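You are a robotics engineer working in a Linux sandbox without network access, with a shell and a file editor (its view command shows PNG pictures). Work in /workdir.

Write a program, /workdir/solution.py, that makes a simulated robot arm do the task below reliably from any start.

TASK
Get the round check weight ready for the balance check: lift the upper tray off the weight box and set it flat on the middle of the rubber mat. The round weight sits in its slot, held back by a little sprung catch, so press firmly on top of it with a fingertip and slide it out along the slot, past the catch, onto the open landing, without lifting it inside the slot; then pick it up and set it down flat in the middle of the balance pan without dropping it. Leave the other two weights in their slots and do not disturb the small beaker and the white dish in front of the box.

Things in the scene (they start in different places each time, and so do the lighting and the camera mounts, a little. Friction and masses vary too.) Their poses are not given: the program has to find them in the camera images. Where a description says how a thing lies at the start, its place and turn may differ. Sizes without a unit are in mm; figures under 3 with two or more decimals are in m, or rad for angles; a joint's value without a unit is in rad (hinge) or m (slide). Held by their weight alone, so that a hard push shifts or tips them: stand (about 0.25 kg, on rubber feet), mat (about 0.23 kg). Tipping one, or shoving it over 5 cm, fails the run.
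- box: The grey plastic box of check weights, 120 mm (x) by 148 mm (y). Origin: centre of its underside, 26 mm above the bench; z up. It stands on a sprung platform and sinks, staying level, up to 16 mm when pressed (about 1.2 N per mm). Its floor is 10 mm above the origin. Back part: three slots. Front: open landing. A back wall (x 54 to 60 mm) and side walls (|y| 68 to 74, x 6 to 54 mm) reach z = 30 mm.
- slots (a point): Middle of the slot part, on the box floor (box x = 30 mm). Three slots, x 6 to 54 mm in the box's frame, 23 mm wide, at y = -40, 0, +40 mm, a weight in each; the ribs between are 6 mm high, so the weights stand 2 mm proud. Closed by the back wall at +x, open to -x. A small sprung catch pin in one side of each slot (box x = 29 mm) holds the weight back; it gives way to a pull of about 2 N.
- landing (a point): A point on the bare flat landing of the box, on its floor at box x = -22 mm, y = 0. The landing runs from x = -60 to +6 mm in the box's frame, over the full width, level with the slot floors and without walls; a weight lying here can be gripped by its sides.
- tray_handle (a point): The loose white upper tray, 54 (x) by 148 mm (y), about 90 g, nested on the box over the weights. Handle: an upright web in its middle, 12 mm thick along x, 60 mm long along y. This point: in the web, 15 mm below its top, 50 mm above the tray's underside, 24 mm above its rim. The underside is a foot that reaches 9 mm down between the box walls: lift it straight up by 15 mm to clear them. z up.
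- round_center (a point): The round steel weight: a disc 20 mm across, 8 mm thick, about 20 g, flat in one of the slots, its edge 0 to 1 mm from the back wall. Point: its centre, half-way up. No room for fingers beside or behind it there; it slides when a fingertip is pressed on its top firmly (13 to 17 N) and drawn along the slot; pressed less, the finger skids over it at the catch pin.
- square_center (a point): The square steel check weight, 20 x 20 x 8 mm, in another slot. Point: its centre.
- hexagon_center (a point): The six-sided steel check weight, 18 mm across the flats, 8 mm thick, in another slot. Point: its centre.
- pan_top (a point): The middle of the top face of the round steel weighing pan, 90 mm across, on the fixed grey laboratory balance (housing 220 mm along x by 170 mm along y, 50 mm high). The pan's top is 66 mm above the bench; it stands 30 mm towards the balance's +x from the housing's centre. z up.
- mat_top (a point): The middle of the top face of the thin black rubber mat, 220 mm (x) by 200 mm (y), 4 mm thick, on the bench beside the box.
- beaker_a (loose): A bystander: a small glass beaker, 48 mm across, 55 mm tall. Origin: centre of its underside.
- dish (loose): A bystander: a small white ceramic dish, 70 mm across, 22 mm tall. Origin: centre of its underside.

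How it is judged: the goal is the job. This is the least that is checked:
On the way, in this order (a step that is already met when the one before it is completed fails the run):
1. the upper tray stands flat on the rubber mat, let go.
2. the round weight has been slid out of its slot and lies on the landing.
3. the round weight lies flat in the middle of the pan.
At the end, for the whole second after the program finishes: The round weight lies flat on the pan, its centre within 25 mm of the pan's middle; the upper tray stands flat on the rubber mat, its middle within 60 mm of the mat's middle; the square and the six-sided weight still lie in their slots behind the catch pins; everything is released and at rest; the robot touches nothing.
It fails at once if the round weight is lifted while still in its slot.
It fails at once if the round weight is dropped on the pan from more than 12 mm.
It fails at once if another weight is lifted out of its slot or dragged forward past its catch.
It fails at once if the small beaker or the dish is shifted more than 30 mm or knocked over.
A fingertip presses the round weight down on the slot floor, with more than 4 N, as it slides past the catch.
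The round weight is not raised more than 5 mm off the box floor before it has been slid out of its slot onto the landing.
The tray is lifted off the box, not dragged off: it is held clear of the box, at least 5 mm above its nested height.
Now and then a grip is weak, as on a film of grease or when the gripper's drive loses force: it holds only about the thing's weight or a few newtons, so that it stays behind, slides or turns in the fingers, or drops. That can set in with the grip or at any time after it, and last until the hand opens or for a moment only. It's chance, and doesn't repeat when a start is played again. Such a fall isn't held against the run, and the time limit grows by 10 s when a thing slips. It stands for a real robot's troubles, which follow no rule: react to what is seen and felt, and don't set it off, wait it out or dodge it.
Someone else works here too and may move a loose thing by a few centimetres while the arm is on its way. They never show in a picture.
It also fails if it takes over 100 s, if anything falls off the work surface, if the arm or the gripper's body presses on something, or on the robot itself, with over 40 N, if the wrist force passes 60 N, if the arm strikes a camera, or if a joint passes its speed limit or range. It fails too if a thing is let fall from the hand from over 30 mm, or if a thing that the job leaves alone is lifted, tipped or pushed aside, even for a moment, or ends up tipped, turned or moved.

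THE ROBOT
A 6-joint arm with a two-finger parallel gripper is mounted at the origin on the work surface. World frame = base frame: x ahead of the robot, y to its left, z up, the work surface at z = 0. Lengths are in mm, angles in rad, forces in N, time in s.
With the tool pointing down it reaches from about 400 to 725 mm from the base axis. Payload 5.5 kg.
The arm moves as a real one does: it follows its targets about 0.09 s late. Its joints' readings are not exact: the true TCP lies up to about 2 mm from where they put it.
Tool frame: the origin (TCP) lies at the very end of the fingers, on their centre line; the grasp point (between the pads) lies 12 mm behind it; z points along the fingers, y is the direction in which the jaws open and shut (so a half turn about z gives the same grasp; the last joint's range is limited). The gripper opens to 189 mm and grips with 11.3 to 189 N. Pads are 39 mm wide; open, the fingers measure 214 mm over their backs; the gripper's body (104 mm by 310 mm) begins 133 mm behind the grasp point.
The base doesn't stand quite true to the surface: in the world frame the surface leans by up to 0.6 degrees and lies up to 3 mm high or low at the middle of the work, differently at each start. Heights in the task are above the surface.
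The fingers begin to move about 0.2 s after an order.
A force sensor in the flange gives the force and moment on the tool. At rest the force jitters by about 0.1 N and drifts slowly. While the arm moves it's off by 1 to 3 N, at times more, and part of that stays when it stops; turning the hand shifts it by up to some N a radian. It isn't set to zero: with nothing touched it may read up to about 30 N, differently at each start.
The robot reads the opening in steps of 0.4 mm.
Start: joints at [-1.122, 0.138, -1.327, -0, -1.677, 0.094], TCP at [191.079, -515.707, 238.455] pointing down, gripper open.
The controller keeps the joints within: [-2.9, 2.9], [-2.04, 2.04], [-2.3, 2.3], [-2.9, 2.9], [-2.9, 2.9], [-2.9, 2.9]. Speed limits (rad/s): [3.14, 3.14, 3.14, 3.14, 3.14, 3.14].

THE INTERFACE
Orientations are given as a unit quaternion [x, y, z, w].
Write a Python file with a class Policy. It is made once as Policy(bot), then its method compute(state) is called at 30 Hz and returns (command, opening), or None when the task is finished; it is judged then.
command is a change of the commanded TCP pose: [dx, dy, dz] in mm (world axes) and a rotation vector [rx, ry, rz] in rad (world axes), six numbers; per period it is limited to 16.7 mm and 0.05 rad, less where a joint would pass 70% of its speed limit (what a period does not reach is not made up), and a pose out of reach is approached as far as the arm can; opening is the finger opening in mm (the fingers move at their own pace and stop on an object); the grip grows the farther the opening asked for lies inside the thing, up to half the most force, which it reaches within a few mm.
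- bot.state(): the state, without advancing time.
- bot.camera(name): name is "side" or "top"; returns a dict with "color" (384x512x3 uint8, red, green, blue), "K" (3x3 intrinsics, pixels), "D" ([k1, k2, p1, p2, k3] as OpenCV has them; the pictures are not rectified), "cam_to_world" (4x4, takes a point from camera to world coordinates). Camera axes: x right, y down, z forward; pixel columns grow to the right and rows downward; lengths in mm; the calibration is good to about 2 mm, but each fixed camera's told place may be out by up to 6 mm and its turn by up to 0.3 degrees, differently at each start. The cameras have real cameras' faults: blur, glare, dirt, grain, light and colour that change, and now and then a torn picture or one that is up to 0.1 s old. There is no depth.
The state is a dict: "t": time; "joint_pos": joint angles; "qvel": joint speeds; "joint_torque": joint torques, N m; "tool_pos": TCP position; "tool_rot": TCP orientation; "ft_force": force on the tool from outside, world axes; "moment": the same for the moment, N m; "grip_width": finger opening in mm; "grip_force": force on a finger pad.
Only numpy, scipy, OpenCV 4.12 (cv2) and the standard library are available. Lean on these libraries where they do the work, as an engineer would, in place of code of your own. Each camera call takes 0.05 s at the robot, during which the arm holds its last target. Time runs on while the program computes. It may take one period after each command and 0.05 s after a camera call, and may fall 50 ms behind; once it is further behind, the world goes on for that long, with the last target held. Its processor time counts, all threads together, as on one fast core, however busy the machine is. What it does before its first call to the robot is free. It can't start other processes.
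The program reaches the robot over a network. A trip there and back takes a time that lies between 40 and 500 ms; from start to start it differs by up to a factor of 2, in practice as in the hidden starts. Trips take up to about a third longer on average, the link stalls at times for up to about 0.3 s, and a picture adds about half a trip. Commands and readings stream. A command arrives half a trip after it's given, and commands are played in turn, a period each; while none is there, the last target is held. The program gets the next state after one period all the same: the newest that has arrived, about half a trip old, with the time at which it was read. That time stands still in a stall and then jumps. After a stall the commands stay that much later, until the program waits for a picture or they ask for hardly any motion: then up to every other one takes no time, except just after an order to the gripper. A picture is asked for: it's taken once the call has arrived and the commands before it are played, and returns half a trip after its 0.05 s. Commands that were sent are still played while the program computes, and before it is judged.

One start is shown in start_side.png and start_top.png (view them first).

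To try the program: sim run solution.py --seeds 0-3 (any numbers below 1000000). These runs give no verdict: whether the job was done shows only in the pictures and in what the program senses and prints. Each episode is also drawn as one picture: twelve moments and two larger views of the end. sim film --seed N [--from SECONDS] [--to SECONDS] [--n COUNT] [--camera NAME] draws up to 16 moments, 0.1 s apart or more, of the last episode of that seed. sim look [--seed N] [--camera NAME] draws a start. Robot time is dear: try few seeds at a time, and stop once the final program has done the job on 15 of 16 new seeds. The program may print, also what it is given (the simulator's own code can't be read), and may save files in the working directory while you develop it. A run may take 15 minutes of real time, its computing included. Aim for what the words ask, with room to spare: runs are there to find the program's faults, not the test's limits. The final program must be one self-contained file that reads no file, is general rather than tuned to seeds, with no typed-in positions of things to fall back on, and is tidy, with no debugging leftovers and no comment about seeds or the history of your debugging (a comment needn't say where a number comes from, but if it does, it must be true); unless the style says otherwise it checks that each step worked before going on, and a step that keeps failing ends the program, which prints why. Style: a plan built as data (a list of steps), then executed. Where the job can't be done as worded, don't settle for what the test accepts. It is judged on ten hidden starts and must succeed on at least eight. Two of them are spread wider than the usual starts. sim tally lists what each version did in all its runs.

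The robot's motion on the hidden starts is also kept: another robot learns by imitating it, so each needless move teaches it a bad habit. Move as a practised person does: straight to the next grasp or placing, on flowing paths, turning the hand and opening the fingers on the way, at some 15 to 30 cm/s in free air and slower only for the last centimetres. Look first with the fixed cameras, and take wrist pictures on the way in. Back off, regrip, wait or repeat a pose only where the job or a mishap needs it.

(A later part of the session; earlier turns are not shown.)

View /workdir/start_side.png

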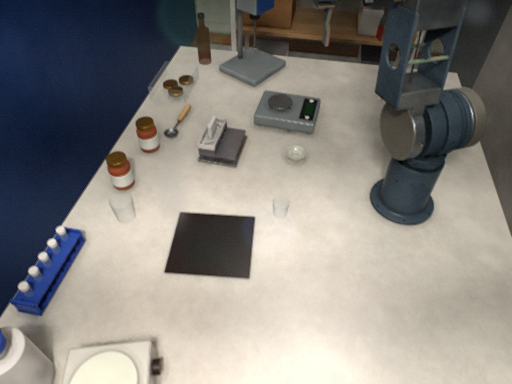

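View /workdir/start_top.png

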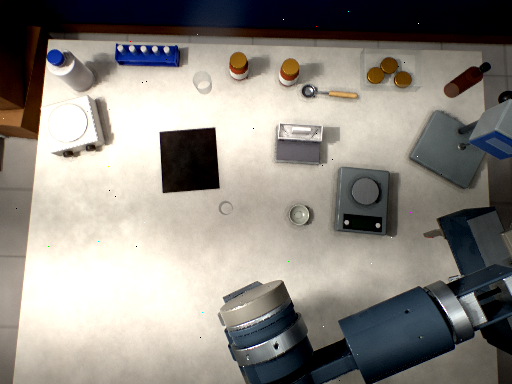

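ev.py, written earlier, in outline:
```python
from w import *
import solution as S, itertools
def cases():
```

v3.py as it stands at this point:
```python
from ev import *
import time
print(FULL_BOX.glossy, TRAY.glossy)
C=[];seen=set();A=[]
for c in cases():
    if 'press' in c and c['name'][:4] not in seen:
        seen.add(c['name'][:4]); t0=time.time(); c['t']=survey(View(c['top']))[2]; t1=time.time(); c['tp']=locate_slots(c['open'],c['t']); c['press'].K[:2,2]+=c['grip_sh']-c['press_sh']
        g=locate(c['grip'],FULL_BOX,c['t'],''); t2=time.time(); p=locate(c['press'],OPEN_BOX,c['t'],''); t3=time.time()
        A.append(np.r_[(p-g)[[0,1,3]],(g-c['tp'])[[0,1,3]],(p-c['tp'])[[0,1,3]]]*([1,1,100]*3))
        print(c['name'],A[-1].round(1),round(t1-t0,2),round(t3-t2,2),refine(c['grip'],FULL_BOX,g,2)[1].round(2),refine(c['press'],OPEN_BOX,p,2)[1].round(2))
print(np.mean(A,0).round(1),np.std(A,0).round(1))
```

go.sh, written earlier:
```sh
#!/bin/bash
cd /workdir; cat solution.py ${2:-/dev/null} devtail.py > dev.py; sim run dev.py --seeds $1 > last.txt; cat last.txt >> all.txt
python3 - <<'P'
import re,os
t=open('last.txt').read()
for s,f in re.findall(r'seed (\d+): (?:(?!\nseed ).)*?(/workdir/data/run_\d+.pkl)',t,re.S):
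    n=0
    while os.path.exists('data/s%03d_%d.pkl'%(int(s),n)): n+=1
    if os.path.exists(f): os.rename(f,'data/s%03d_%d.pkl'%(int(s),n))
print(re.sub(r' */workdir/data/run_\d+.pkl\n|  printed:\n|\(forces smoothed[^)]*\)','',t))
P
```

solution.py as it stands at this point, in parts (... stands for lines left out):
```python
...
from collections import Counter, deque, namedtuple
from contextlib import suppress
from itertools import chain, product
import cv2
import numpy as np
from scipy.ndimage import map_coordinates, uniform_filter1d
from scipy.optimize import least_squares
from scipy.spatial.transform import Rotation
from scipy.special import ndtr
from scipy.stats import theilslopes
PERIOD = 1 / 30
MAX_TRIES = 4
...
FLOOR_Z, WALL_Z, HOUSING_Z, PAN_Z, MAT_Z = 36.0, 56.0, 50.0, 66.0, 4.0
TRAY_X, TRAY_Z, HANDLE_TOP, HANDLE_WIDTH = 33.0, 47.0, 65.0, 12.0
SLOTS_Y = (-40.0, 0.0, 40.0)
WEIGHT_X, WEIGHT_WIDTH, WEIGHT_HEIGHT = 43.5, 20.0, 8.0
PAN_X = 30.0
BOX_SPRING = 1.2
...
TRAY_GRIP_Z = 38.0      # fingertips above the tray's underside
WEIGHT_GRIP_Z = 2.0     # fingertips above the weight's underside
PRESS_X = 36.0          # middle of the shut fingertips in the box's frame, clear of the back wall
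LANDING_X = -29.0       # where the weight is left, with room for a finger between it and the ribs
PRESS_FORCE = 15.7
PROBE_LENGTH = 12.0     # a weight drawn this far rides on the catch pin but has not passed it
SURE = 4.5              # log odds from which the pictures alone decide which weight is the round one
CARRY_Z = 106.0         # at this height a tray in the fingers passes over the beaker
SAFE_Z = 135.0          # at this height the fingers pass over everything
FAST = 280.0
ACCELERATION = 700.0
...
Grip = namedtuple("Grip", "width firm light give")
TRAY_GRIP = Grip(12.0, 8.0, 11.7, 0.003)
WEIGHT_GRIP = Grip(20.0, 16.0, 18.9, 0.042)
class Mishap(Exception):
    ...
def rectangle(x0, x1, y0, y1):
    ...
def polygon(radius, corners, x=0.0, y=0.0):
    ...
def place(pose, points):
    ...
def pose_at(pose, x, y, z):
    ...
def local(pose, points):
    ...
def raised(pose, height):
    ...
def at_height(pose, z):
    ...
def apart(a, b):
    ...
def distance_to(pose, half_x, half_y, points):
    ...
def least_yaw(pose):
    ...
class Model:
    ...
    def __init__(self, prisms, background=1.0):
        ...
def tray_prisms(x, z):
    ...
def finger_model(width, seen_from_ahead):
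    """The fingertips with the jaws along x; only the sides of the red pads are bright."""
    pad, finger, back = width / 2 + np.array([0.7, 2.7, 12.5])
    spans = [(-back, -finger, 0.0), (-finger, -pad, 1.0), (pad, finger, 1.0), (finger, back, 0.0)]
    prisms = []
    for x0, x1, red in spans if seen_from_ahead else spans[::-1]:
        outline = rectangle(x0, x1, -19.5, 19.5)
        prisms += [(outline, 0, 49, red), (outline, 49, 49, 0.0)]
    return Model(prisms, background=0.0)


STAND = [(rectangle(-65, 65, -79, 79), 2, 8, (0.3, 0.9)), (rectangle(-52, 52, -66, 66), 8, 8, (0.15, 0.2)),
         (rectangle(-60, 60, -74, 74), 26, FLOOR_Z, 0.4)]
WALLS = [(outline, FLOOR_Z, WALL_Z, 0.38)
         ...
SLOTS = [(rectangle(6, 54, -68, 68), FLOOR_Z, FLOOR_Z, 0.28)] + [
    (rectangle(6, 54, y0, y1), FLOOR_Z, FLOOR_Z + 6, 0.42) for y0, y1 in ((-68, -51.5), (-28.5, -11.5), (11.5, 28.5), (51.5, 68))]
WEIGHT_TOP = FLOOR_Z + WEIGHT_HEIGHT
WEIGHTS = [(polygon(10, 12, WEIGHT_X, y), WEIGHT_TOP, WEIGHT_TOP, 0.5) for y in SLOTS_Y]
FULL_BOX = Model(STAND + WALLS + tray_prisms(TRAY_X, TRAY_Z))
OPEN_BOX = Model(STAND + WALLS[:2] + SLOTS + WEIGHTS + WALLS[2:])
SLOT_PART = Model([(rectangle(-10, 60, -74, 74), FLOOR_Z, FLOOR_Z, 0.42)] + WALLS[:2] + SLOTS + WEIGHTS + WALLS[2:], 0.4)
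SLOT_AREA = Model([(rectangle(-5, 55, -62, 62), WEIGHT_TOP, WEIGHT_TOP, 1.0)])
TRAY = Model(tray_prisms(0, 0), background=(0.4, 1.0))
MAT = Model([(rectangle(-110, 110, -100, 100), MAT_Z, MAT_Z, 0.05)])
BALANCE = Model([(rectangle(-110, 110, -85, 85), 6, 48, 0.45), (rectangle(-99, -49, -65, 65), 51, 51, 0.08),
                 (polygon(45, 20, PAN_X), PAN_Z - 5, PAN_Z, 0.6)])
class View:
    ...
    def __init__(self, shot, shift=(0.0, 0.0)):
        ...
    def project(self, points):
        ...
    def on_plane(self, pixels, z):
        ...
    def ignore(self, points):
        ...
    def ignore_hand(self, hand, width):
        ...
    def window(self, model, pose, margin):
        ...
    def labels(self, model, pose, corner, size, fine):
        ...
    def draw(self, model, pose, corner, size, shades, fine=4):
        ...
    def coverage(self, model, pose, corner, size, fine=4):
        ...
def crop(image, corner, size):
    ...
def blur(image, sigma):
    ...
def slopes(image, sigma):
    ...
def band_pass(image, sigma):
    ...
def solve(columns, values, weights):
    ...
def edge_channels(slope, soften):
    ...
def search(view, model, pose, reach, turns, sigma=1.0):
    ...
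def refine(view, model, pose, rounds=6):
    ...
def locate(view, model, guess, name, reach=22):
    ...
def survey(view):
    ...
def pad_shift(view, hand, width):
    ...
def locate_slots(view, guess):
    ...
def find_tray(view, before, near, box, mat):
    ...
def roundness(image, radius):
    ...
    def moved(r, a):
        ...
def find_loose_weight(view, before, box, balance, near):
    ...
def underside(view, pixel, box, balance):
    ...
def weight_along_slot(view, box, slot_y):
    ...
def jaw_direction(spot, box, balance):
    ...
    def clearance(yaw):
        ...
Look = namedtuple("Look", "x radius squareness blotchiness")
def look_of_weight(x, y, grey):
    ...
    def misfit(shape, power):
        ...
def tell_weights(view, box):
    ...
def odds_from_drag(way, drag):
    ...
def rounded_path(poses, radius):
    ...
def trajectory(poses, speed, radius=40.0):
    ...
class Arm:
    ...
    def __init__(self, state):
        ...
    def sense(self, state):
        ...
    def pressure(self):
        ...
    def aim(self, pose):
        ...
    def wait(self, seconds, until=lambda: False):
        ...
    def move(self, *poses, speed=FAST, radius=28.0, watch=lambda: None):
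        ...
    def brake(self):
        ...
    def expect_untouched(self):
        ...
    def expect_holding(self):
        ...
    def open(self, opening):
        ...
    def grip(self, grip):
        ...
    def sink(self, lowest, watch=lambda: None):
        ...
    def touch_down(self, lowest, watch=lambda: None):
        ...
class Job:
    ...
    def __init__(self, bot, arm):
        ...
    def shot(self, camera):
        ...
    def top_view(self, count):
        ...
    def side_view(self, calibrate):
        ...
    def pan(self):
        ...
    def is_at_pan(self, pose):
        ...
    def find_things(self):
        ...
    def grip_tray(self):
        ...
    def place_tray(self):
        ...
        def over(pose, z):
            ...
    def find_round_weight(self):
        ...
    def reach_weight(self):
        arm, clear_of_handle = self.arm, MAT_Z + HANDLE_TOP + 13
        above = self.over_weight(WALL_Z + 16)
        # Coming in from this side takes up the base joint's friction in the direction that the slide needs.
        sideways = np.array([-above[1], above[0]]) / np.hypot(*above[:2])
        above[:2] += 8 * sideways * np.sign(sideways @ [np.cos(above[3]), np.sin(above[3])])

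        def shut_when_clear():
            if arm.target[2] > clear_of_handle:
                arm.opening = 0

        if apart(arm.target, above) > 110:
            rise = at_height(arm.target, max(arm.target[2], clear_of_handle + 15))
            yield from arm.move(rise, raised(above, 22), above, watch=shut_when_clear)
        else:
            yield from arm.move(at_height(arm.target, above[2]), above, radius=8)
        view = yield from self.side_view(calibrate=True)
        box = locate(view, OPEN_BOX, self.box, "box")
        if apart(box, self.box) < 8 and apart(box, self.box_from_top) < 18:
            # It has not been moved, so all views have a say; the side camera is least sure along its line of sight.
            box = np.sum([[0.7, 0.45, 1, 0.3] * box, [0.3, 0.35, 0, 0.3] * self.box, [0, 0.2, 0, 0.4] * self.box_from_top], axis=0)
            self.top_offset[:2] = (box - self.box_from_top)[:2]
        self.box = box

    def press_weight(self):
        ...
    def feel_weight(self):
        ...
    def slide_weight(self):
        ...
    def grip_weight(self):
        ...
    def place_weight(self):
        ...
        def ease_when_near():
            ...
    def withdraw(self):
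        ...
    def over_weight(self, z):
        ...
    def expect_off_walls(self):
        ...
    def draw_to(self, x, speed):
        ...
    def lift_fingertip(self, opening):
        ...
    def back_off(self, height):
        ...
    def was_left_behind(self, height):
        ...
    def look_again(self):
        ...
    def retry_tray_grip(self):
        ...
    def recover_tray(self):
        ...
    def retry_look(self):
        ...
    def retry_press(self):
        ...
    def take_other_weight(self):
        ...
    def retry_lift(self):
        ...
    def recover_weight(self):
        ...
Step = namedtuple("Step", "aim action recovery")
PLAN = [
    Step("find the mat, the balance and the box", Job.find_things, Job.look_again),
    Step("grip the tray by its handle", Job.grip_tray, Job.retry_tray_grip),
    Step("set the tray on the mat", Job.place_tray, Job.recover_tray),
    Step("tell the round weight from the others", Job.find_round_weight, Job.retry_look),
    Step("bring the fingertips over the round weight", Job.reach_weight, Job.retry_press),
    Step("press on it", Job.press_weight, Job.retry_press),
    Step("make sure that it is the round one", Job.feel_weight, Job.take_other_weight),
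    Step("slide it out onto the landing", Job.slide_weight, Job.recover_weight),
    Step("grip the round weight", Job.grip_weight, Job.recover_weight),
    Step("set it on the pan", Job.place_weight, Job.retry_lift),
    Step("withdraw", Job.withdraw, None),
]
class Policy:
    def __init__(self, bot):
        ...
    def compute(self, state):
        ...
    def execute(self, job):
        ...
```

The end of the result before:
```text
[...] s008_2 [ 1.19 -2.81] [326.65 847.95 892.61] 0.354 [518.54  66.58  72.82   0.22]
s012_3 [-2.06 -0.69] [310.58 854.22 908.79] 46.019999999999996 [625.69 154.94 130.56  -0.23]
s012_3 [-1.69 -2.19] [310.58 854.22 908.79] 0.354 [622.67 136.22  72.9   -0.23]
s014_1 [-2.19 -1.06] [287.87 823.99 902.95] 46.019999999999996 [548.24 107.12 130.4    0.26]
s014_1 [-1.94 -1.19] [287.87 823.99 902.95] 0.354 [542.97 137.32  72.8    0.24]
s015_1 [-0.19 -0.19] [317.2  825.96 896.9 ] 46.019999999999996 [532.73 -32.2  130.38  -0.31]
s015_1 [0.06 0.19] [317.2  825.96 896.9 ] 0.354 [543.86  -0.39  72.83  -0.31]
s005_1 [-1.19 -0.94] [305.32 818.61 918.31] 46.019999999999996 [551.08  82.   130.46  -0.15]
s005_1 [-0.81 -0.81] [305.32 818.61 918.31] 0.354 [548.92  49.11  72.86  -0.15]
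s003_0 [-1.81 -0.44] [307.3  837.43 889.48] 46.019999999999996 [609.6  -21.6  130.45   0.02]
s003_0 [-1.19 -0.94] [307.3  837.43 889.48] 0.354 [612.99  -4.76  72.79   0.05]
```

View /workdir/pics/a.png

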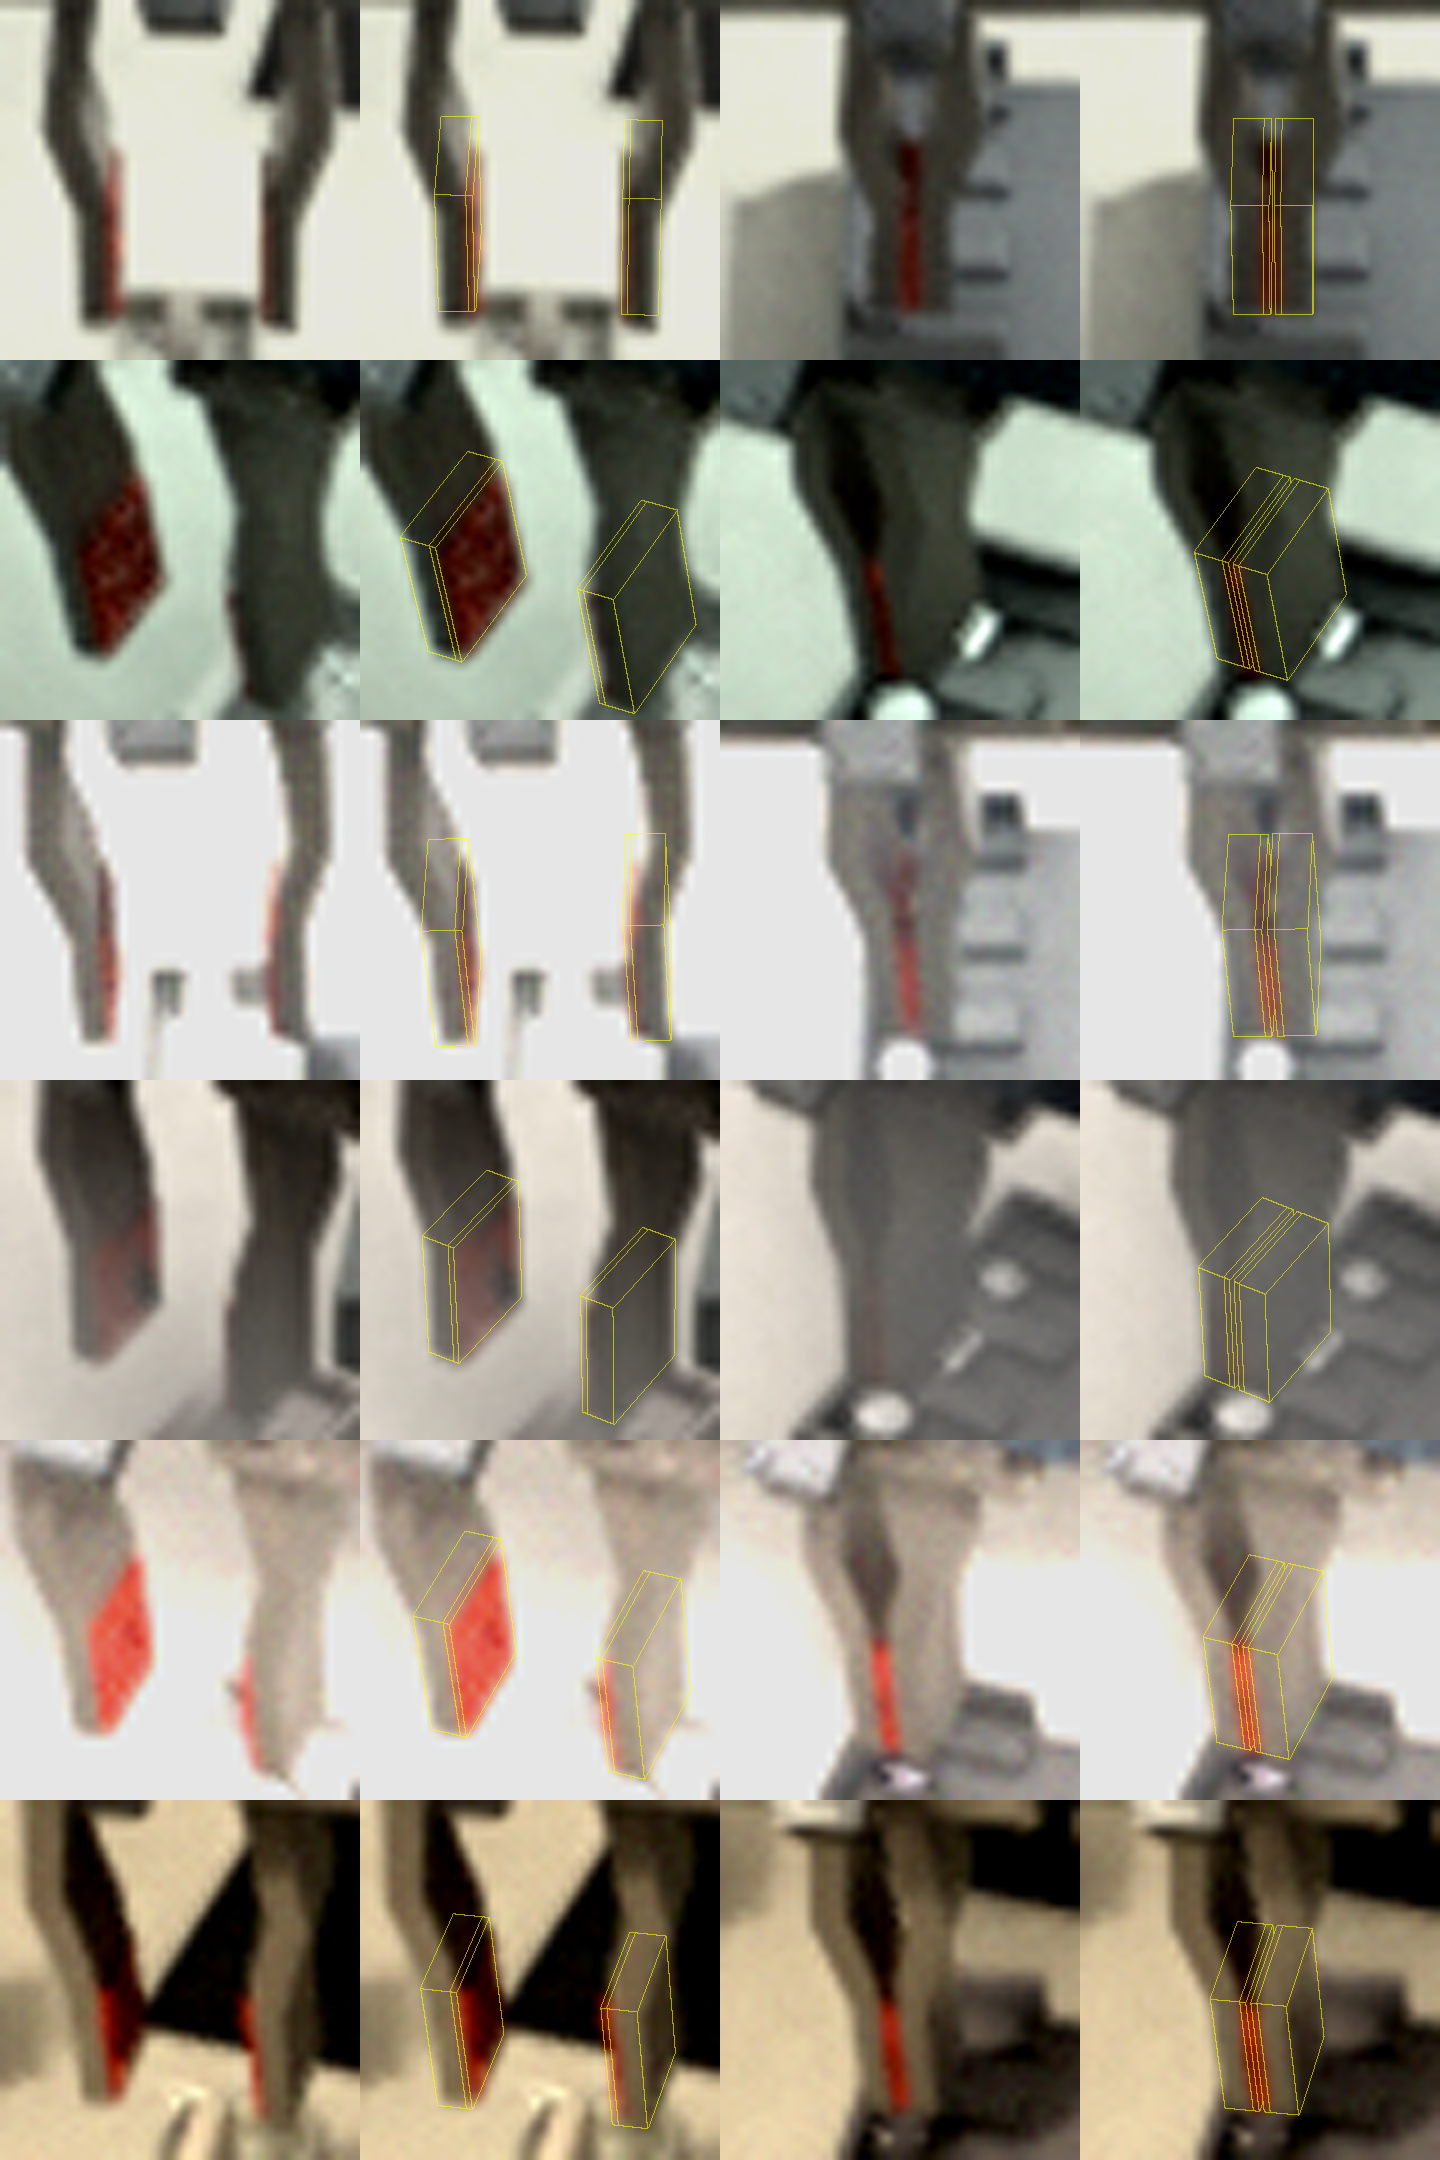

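```bash
cd /workdir && cat > o11.py <<'E'
from ev import *
def fm(top,occ,H=49,far=19.5):
  def finger_model(width, seen_from_ahead):
    pad, finger, back = width / 2 + np.array([0.7, 2.7, 12.5])
    spans = [(-back, -finger, 0.0), (-finger, -pad, 1.0), (pad, finger, 1.0), (finger, back, 0.0)]
    prisms = []
    for x0, x1, red in spans if seen_from_ahead else spans[::-1]:
        outline = rectangle(x0, x1, -19.5, 19.5)
        if red: prisms += [(outline, 0, H, red), (outline, H, H, 0.0),(rectangle(x0,x1,-far,19.5),H,H,top)]
        else: prisms += [(outline,0,occ,0.0)]
    return Model(prisms, background=0.0)
  return finger_model
D=[]
for f in sorted(glob.glob('data/s*.pkl')):
    d=load(f); a=pics(d,'grip_tray','side'); b=pics(d,'reach_weight','side')+pics(d,'press_weight','side')
    if a and b and f[5:9] not in [x[0] for x in D] : D.append((f[5:9],a[0],b[0]))
d=load('data/s008_2.pkl'); D.append(('8b',pics(d,'grip_tray','side')[0],pics(d,'reach_weight','side')[0]))
print([round(hp(a[3])[3],2) for _,a,b in D])
for cfg in [(0,49),(.5,80),(.8,80),(.8,80,49,10),(.5,80,49,10),(.8,80,47,10)]:
    S.finger_model=fm(*cfg)
    A=np.array([[pad_shift(View(p[2]),hp(p[3]),p[3]['grip_width']) for p in (a,b)] for _,a,b in D])
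    print(cfg,'\n g',A[:,0,1].round(1),'\n p',A[:,1,1].round(1),'\n diff',(A[:,1]-A[:,0]).mean(0),(A[:,1]-A[:,0]).std(0))
E
python3 o11.py
```

```text
[np.float64(-0.36), np.float64(0.31), np.float64(-0.29), np.float64(0.02), np.float64(-0.31), np.float64(-0.15), np.float64(-0.08), np.float64(-0.2), np.float64(0.2), np.float64(0.17), np.float64(-0.25), np.float64(-0.33), np.float64(-0.22), np.float64(-0.16), np.float64(0.26), np.float64(-0.31), np.float64(0.2)]
(0, 49) 
 g [ 1.7 -1.1 -0.2 -0.4  0.9 -0.9 -0.8  0.1 -3.2  2.3  1.3 -1.2 -0.9 -0.7 -1.1 -0.2 -4.2] 
 p [ 1.1 -0.8  0.1 -0.9  0.1 -0.8 -0.7 -0.1 -3.3  2.8  0.3 -1.4 -0.8 -0.8 -1.2  0.2 -2.8] 
 diff [ 0.26 -0.04] [0.28 0.54]
(0.5, 80) 
 g [ 1.9 -0.4  0.2 -0.2  1.2 -0.4 -0.3  0.2 -1.9  3.1  1.7 -0.9 -0.6 -0.3 -0.1  0.1 -2.8] 
 p [ 1.1 -0.2  0.2 -0.6  0.3 -0.4 -0.2  0.2 -2.4  3.9  0.6 -1.2 -0.6 -0.6 -0.9  0.4 -1.8] 
 diff [ 0.27 -0.15] [0.28 0.58]
(0.8, 80) 
 g [ 2.1  0.3  0.3  0.1  1.4 -0.3 -0.1  0.4 -0.9  3.7  1.8 -0.8 -0.3 -0.1  0.8  0.4 -1.7] 
 p [ 1.2  0.3  0.3 -0.2  0.7 -0.2  0.1  0.4 -1.7  4.8  0.7 -1.1 -0.4 -0.3 -0.6  0.7 -0.9] 
 diff [ 0.25 -0.2 ] [0.28 0.62]
(0.8, 80, 49, 10) 
 g [ 2.1 -0.1  0.2 -0.1  1.3 -0.4 -0.3  0.3 -1.7  3.2  1.7 -0.9 -0.6 -0.2  0.4  0.3 -2.1] 
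 p [ 1.2  0.3  0.3 -0.2  0.7 -0.2 -0.1  0.4 -2.1  4.3  0.8 -1.1 -0.3 -0.3 -0.9  0.6 -1.9] 
 diff [ 0.25 -0.1 ] [0.27 0.57]
(0.5, 80, 49, 10) 
 g [ 1.9 -0.6  0.1 -0.2  1.2 -0.6 -0.4  0.2 -2.2  2.9  1.6 -1.1 -0.7 -0.4 -0.2  0.1 -2.9] 
 p [ 1.1 -0.2  0.2 -0.6  0.3 -0.4 -0.2  0.1 -2.7  3.7  0.6 -1.2 -0.6 -0.6 -1.1  0.3 -2.2] 
 diff [ 0.27 -0.12] [0.28 0.54]
(0.8, 80, 47, 10) 
 g [ 1.8 -0.3 -0.1 -0.2  1.1 -0.7 -0.6 -0.1 -1.9  3.1  1.3 -1.1 -0.8 -0.6  0.2 -0.2 -2.6] 
 p [ 1.1  0.1  0.1 -0.4  0.3 -0.3 -0.2  0.1 -2.3  4.2  0.6 -1.2 -0.6 -0.6 -1.1  0.3 -2.1] 
 diff [ 0.25 -0.03] [0.29 0.58]
```

```bash
cd /workdir && cat > o12.py <<'E'
exec(open('o11.py').read().split("for cfg")[0])
def ps(view, hand, width, zlo):
    model = finger_model(width, (view.eye - hand[:3])[:2] @ [np.cos(hand[3]), np.sin(hand[3])] > 0)
    corner, size = view.window(model, hand, 4)
    reach, zoom = 8, 8
    red, green, blue = cv2.split(crop(view.color.astype(np.uint8), corner - reach, size + 2 * reach).astype(np.float32))
    redness = np.maximum(red - np.maximum(green, blue) - np.abs(green - blue), 0)
    template = blur(view.draw(model, hand, corner, size, model.looks[0]), 1.1)
    mask=np.ones_like(template)
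    px=view.project(place(hand,list(product((-width/2-15,width/2+15),(-22,22),(zlo,90)))))-corner
    cv2.fillConvexPoly(mask,cv2.convexHull(np.round(px).astype(np.int32)),0.)
    scores = cv2.matchTemplate(blur(redness, 0.7), template, cv2.TM_CCOEFF_NORMED,mask=mask)
    scores=np.nan_to_num(scores,posinf=0,neginf=0)
    _, score, _, at = cv2.minMaxLoc(cv2.resize(scores, None, fx=zoom, fy=zoom, interpolation=cv2.INTER_LANCZOS4))
    return np.r_[(np.array(at) + 0.5) / zoom - 0.5 - reach,score]
for z in (80,50,44,38):
    A=np.array([[ps(View(p[2]),hp(p[3]),p[3]['grip_width'],z) for p in (a,b)] for _,a,b in D])
    print(z,'\n g',A[:,0,1].round(1),'\n p',A[:,1,1].round(1),'\n diff',(A[:,1]-A[:,0]).mean(0),(A[:,1]-A[:,0]).std(0),A[...,2].min())
ims=[]
for n,a,b in D:
  if hp(a[3])[3]>.1:
    for p in (a,b):
      h=hp(p[3]); w=p[3]['grip_width']; v=View(p[2],ps(View(p[2]),h,w,44)[:2]); m=finger_model(w,(v.eye - h[:3])[:2] @ [np.cos(h[3]), np.sin(h[3])] > 0)
      ims+=[zoom(v,place(h,m.points).mean(0),9,20)[0],overlay(v,m,h,9,20)]
grid(ims,4)
E
python3 o12.py
```

View /workdir/pics/a.png

```text
[np.float64(-0.36), np.float64(0.31), np.float64(-0.29), np.float64(0.02), np.float64(-0.31), np.float64(-0.15), np.float64(-0.08), np.float64(-0.2), np.float64(0.2), np.float64(0.17), np.float64(-0.25), np.float64(-0.33), np.float64(-0.22), np.float64(-0.16), np.float64(0.26), np.float64(-0.31), np.float64(0.2)]
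80 
 g [ 1.7 -1.2 -0.2 -0.4  0.8 -0.9 -0.8 -0.1 -3.2  2.3  1.2 -1.3 -1.2 -0.7 -1.1 -0.4 -4.2] 
 p [ 1.1 -0.8  0.1 -0.9 -0.1 -0.8 -0.6 -0.1 -3.3  2.8  0.3 -1.3 -0.8 -0.8 -1.1  0.2 -2.6] 
 diff [0.25 0.06 0.  ] [0.27 0.59 0.08] 0.695722758769989
50 
 g [ 1.3 -1.4 -0.7 -1.4 -0.1 -1.7 -1.2 -1.3 -2.8  2.4  0.6 -1.7 -2.2 -0.9 -0.8 -1.1 -3.3] 
 p [ 1.1 -1.1 -0.3 -1.1 -0.4 -0.7 -0.8 -0.3 -3.2  3.1  0.2 -1.7 -1.1 -0.7 -1.2  0.1 -2.3] 
 diff [0.1  0.35 0.01] [0.25 0.55 0.06] 0.7634599208831787
44 
 g [ 1.2 -1.7 -0.8 -1.8 -0.3 -1.8 -1.2 -1.6 -3.3  2.6  0.3 -2.1 -2.2 -1.1 -1.4 -0.1 -3.4] 
 p [ 1.2 -1.2 -0.4 -1.2 -1.3 -0.6 -0.9 -0.3 -3.4  3.1  0.1 -1.4 -1.1 -0.7 -1.7 -0.1 -2.4] 
 diff [0.05 0.37 0.  ] [0.29 0.59 0.06] 0.760113537311554
38 
 g [ 1.2 -1.7 -1.1 -1.9 -0.6 -1.8 -1.1 -1.6 -3.7  2.7  0.1 -2.1 -2.2 -1.1 -2.1 -0.3 -3.6] 
 p [ 1.2 -1.2 -0.6 -1.2 -2.4 -0.6 -0.9 -0.4 -3.6  2.9  0.1 -1.4 -1.2 -0.7 -1.7  0.1 -2.6] 
 diff [ 0.    0.38 -0.  ] [0.28 0.68 0.07] 0.7421895265579224
```

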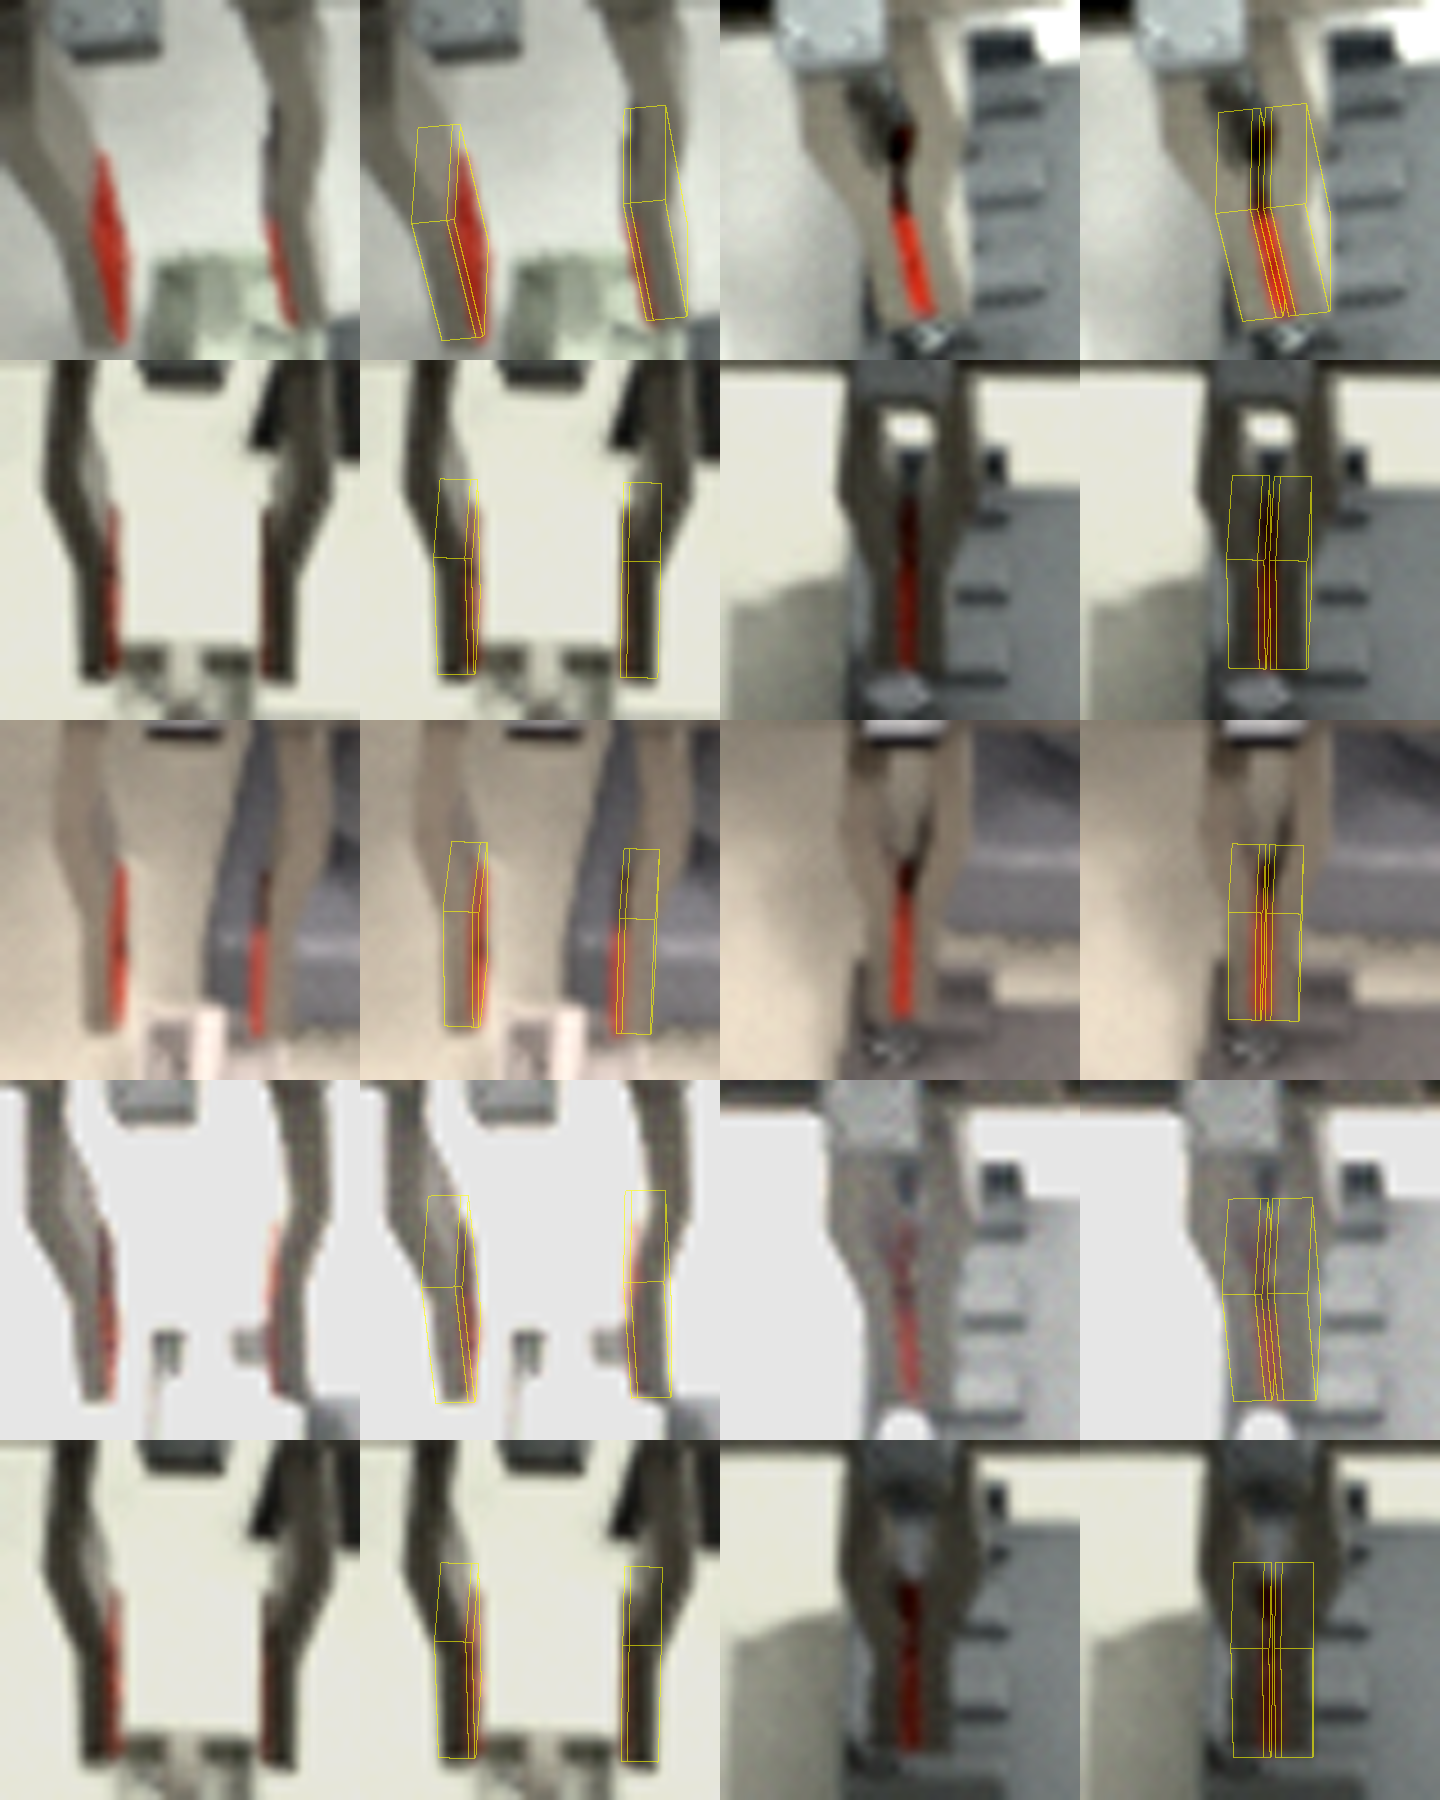

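```bash
cd /workdir && python3 - <<'E'
s=open('solution.py').read()
def rep(a,b):
    global s
    assert s.count(a)==1,a
    s=s.replace(a,b)
rep('''    """The fingertips with the jaws along x; only the sides of the red pads are bright."""''','''    """The fingertips with the jaws along x; the grey level stands for redness."""''')
rep("""        prisms += [(outline, 0, 49, red), (outline, 49, 49, 0.0)]
""","""        prisms += [(outline, 0, 49, 1.0), (outline, 49, 49, 0.35)] if red else [(outline, 0, 80, 0.0)]
""")
rep("spans = [(-back, -finger, 0.0), (-finger, -pad, 1.0), (pad, finger, 1.0), (finger, back, 0.0)]","spans = [(-back, -finger, False), (-finger, -pad, True), (pad, finger, True), (finger, back, False)]")
rep("""        if apart(box, self.box) < 8 and apart(box, self.box_from_top) < 18:
            # It has not been moved, so all views have a say; the side camera is least sure along its line of sight.
            box = np.sum([[0.7, 0.45, 1, 0.3] * box, [0.3, 0.35, 0, 0.3] * self.box, [0, 0.2, 0, 0.4] * self.box_from_top], axis=0)
""","""        if apart(box, self.box) < 10 and apart(box, self.box_from_top) < 22:
            # It has not been moved, so all views have a say; the side camera is least sure along its line of sight.
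            shares = [[0.7, 0.4, 1, 0.3], [0.3, 0.27, 0, 0.3], [0, 0.33, 0, 0.4]]
            box = np.average([box, self.box, self.box_from_top], axis=0, weights=shares)
""")
open('solution.py','w').write(s)
E
python3 v3.py | tail -18; ./go.sh 16-19
```

```text
[1, 2, 3, 4, 5, 6] []
s000_0 [-0.8  0.9  1.8  0.9 -2.7  0.1  0.2 -1.8  2. ] 0.76 0.12 0.86 0.91
s001_0 [ 0.8  1.7 -0.1  2.7 -3.2  0.3  3.4 -1.6  0.2] 0.78 0.14 0.72 0.91
s002_0 [-0.5  1.5  2.  -4.8  1.1 -2.6 -5.3  2.6 -0.6] 0.83 0.18 0.77 0.88
s003_0 [-3.5  0.9  0.1 -0.2  4.8 -0.1 -3.7  5.7 -0. ] 0.77 0.12 0.64 0.63
s004_0 [-1.8  1.2  0.1  5.  -5.9  0.5  3.2 -4.7  0.6] 0.85 0.16 0.76 0.78
s005_1 [-1.5 -0.2  1.   0.5  4.3 -0.7 -1.   4.1  0.3] 0.85 0.12 0.9 0.88
s006_0 [-0.8 -0.7  0.1  0.1  2.5 -0.7 -0.7  1.8 -0.6] 0.74 0.11 0.85 0.93
s007_0 [-2.1  0.5  2.3 -0.1  0.2 -1.7 -2.2  0.7  0.6] 0.74 0.13 0.68 0.79
s008_0 [ 0.8 -0.2  0.1  1.8  5.6 -0.4  2.6  5.4 -0.3] 0.82 0.12 0.47 0.62
s009_0 [-0.4  2.9 -0.4 -3.7 -1.4 -0.5 -4.   1.5 -0.9] 0.82 0.12 0.73 0.79
s010_0 [-1.  -0.1  0.2  4.9 -3.1  0.8  4.  -3.2  1. ] 0.83 0.13 0.84 0.89
s011_0 [-3.1  1.   0.5  7.   3.2 -1.   3.9  4.2 -0.4] 0.74 0.13 0.76 0.71
s012_1 [-1.3  0.2 -0.9 -1.7 -5.   0.5 -3.  -4.8 -0.4] 0.71 0.14 0.58 0.82
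s013_0 [-1.7  1.2  0.9 -5.9 -2.   0.  -7.6 -0.8  0.9] 0.71 0.13 0.85 0.93
s014_1 [-3.5 -2.9  2.9  1.3 -2.7 -2.4 -2.2 -5.6  0.5] 0.74 0.11 0.52 0.56
s015_1 [-0.2 -0.7 -1.9 -1.4  5.8  0.5 -1.6  5.1 -1.4] 0.74 0.13 0.55 0.63
[-1.3  0.4  0.5  0.4  0.1 -0.5 -0.9  0.5  0.1] [1.3 1.3 1.2 3.4 3.7 1.  3.4 3.7 0.8]
seed 16: ran (25.75 s, 1.07 s of it while the program computed)
  peaks : {'wrist_N': 27.22, 'joint_speed': 0.26}; upsets: ['mat was moved 20 mm at 2.0 s']
      5.9 grip_tray box [485.35 -13.56   0.    -0.11] tray None w 11.7 sq 94
      10.7 place_tray d z   1 . 2   s q   1 3
      11.6 find_round_weight 0.0 40.0 10.2 [2.93 7.72 0.   0.  ]
      14.2 reach_weight [485.73 -16.2    0.    -0.11] off [3.3  5.08 0.   0.  ]
      15.4 press_weight bench 4.5 p 13.3
      15.4 feel_weight 10.2
      19.6 grip_weight width 20.3 weight [452.69 -13.36  40.54  -0.11]
      23.4 place_weight dz -1.5
    Done: the tray is on the mat and the round weight on the pan.
seed 17: ran (24.84 s, 1.06 s of it while the program computed)
  peaks : {'wrist_N': 24.28, 'joint_speed': 0.26}
      5.5 grip_tray box [470.85 -98.71  -0.    -0.11] tray None w 11.7 sq 94
      9.8 place_tray d z   2 . 6   s q   1 2
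      10.5 find_round_weight -40.0 40.0 8.6 [ 8.09 -4.96 -0.   -0.01]
      13.5 reach_weight [471.51 -96.54  -0.    -0.1 ] off [ 8.74 -2.79  0.    0.  ]
      14.7 press_weight bench 1.7 p 13.4
      14.7 feel_weight 8.6
      18.9 grip_weight width 19.8 weight [ 434.38 -132.61   37.7    -0.1 ]
      22.5 place_weight dz -2.0
    Done: the tray is on the mat and the round weight on the pan.
seed 18: ran (26.2 s, 0.92 s of it while the program computed)
  peaks : {'wrist_N': 22.48, 'joint_speed': 0.26}; upsets: ['mat was moved 35 mm at 7.5 s']
      6.1 grip_tray box [598.67  54.85   0.    -0.31] tray None w 11.7 sq 94
      11.0 place_tray d z   0 . 6   s q   1 2
      11.7 find_round_weight -40.0 40.0 10.2 [-0.62 -5.55  0.    0.  ]
      14.7 reach_weight [598.83  57.69   0.    -0.31] off [-0.46 -2.71  0.    0.  ]
      16.0 press_weight bench 5.0 p 13.3
      16.0 feel_weight 10.2
      20.1 grip_weight width 19.7 weight [554.9   27.84  41.    -0.31]
      23.8 place_weight dz -1.4
    Done: the tray is on the mat and the round weight on the pan.
seed 19: ran (25.79 s, 0.89 s of it while the program computed)
  peaks : {'wrist_N': 20.7, 'joint_speed': 0.28}
      6.2 grip_tray box [540.58  88.61  -0.    -0.32] tray None w 11.7 sq 94
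      11.0 place_tray d z   - 1 . 9   s q   1 2
      11.7 find_round_weight 0.0 40.0 8.3 [-4.28 -5.2  -0.   -0.01]
      14.5 reach_weight [539.71  90.74  -0.    -0.32] off [-5.16 -3.07  0.    0.  ]
      16.1 press_weight bench 2.9 p 13.1
      16.1 feel_weight 8.3
      20.2 grip_weight width 19.7 weight [507.95  98.16  38.87  -0.32]
      23.4 place_weight dz 0.3
    Done: the tray is on the mat and the round weight on the pan.
seed 16 drawn, picture: /workdir/pics/film_38_16.png
seed 17 drawn, picture: /workdir/pics/film_38_17.png
seed 18 drawn, picture: /workdir/pics/film_38_18.png
seed 19 drawn, picture: /workdir/pics/film_38_19.png
4 run
```

View /workdir/pics/film_38_18.png

```bash
cd /workdir && python3 plot.py data/s017_0.pkl
```

View /workdir/pics/p.png

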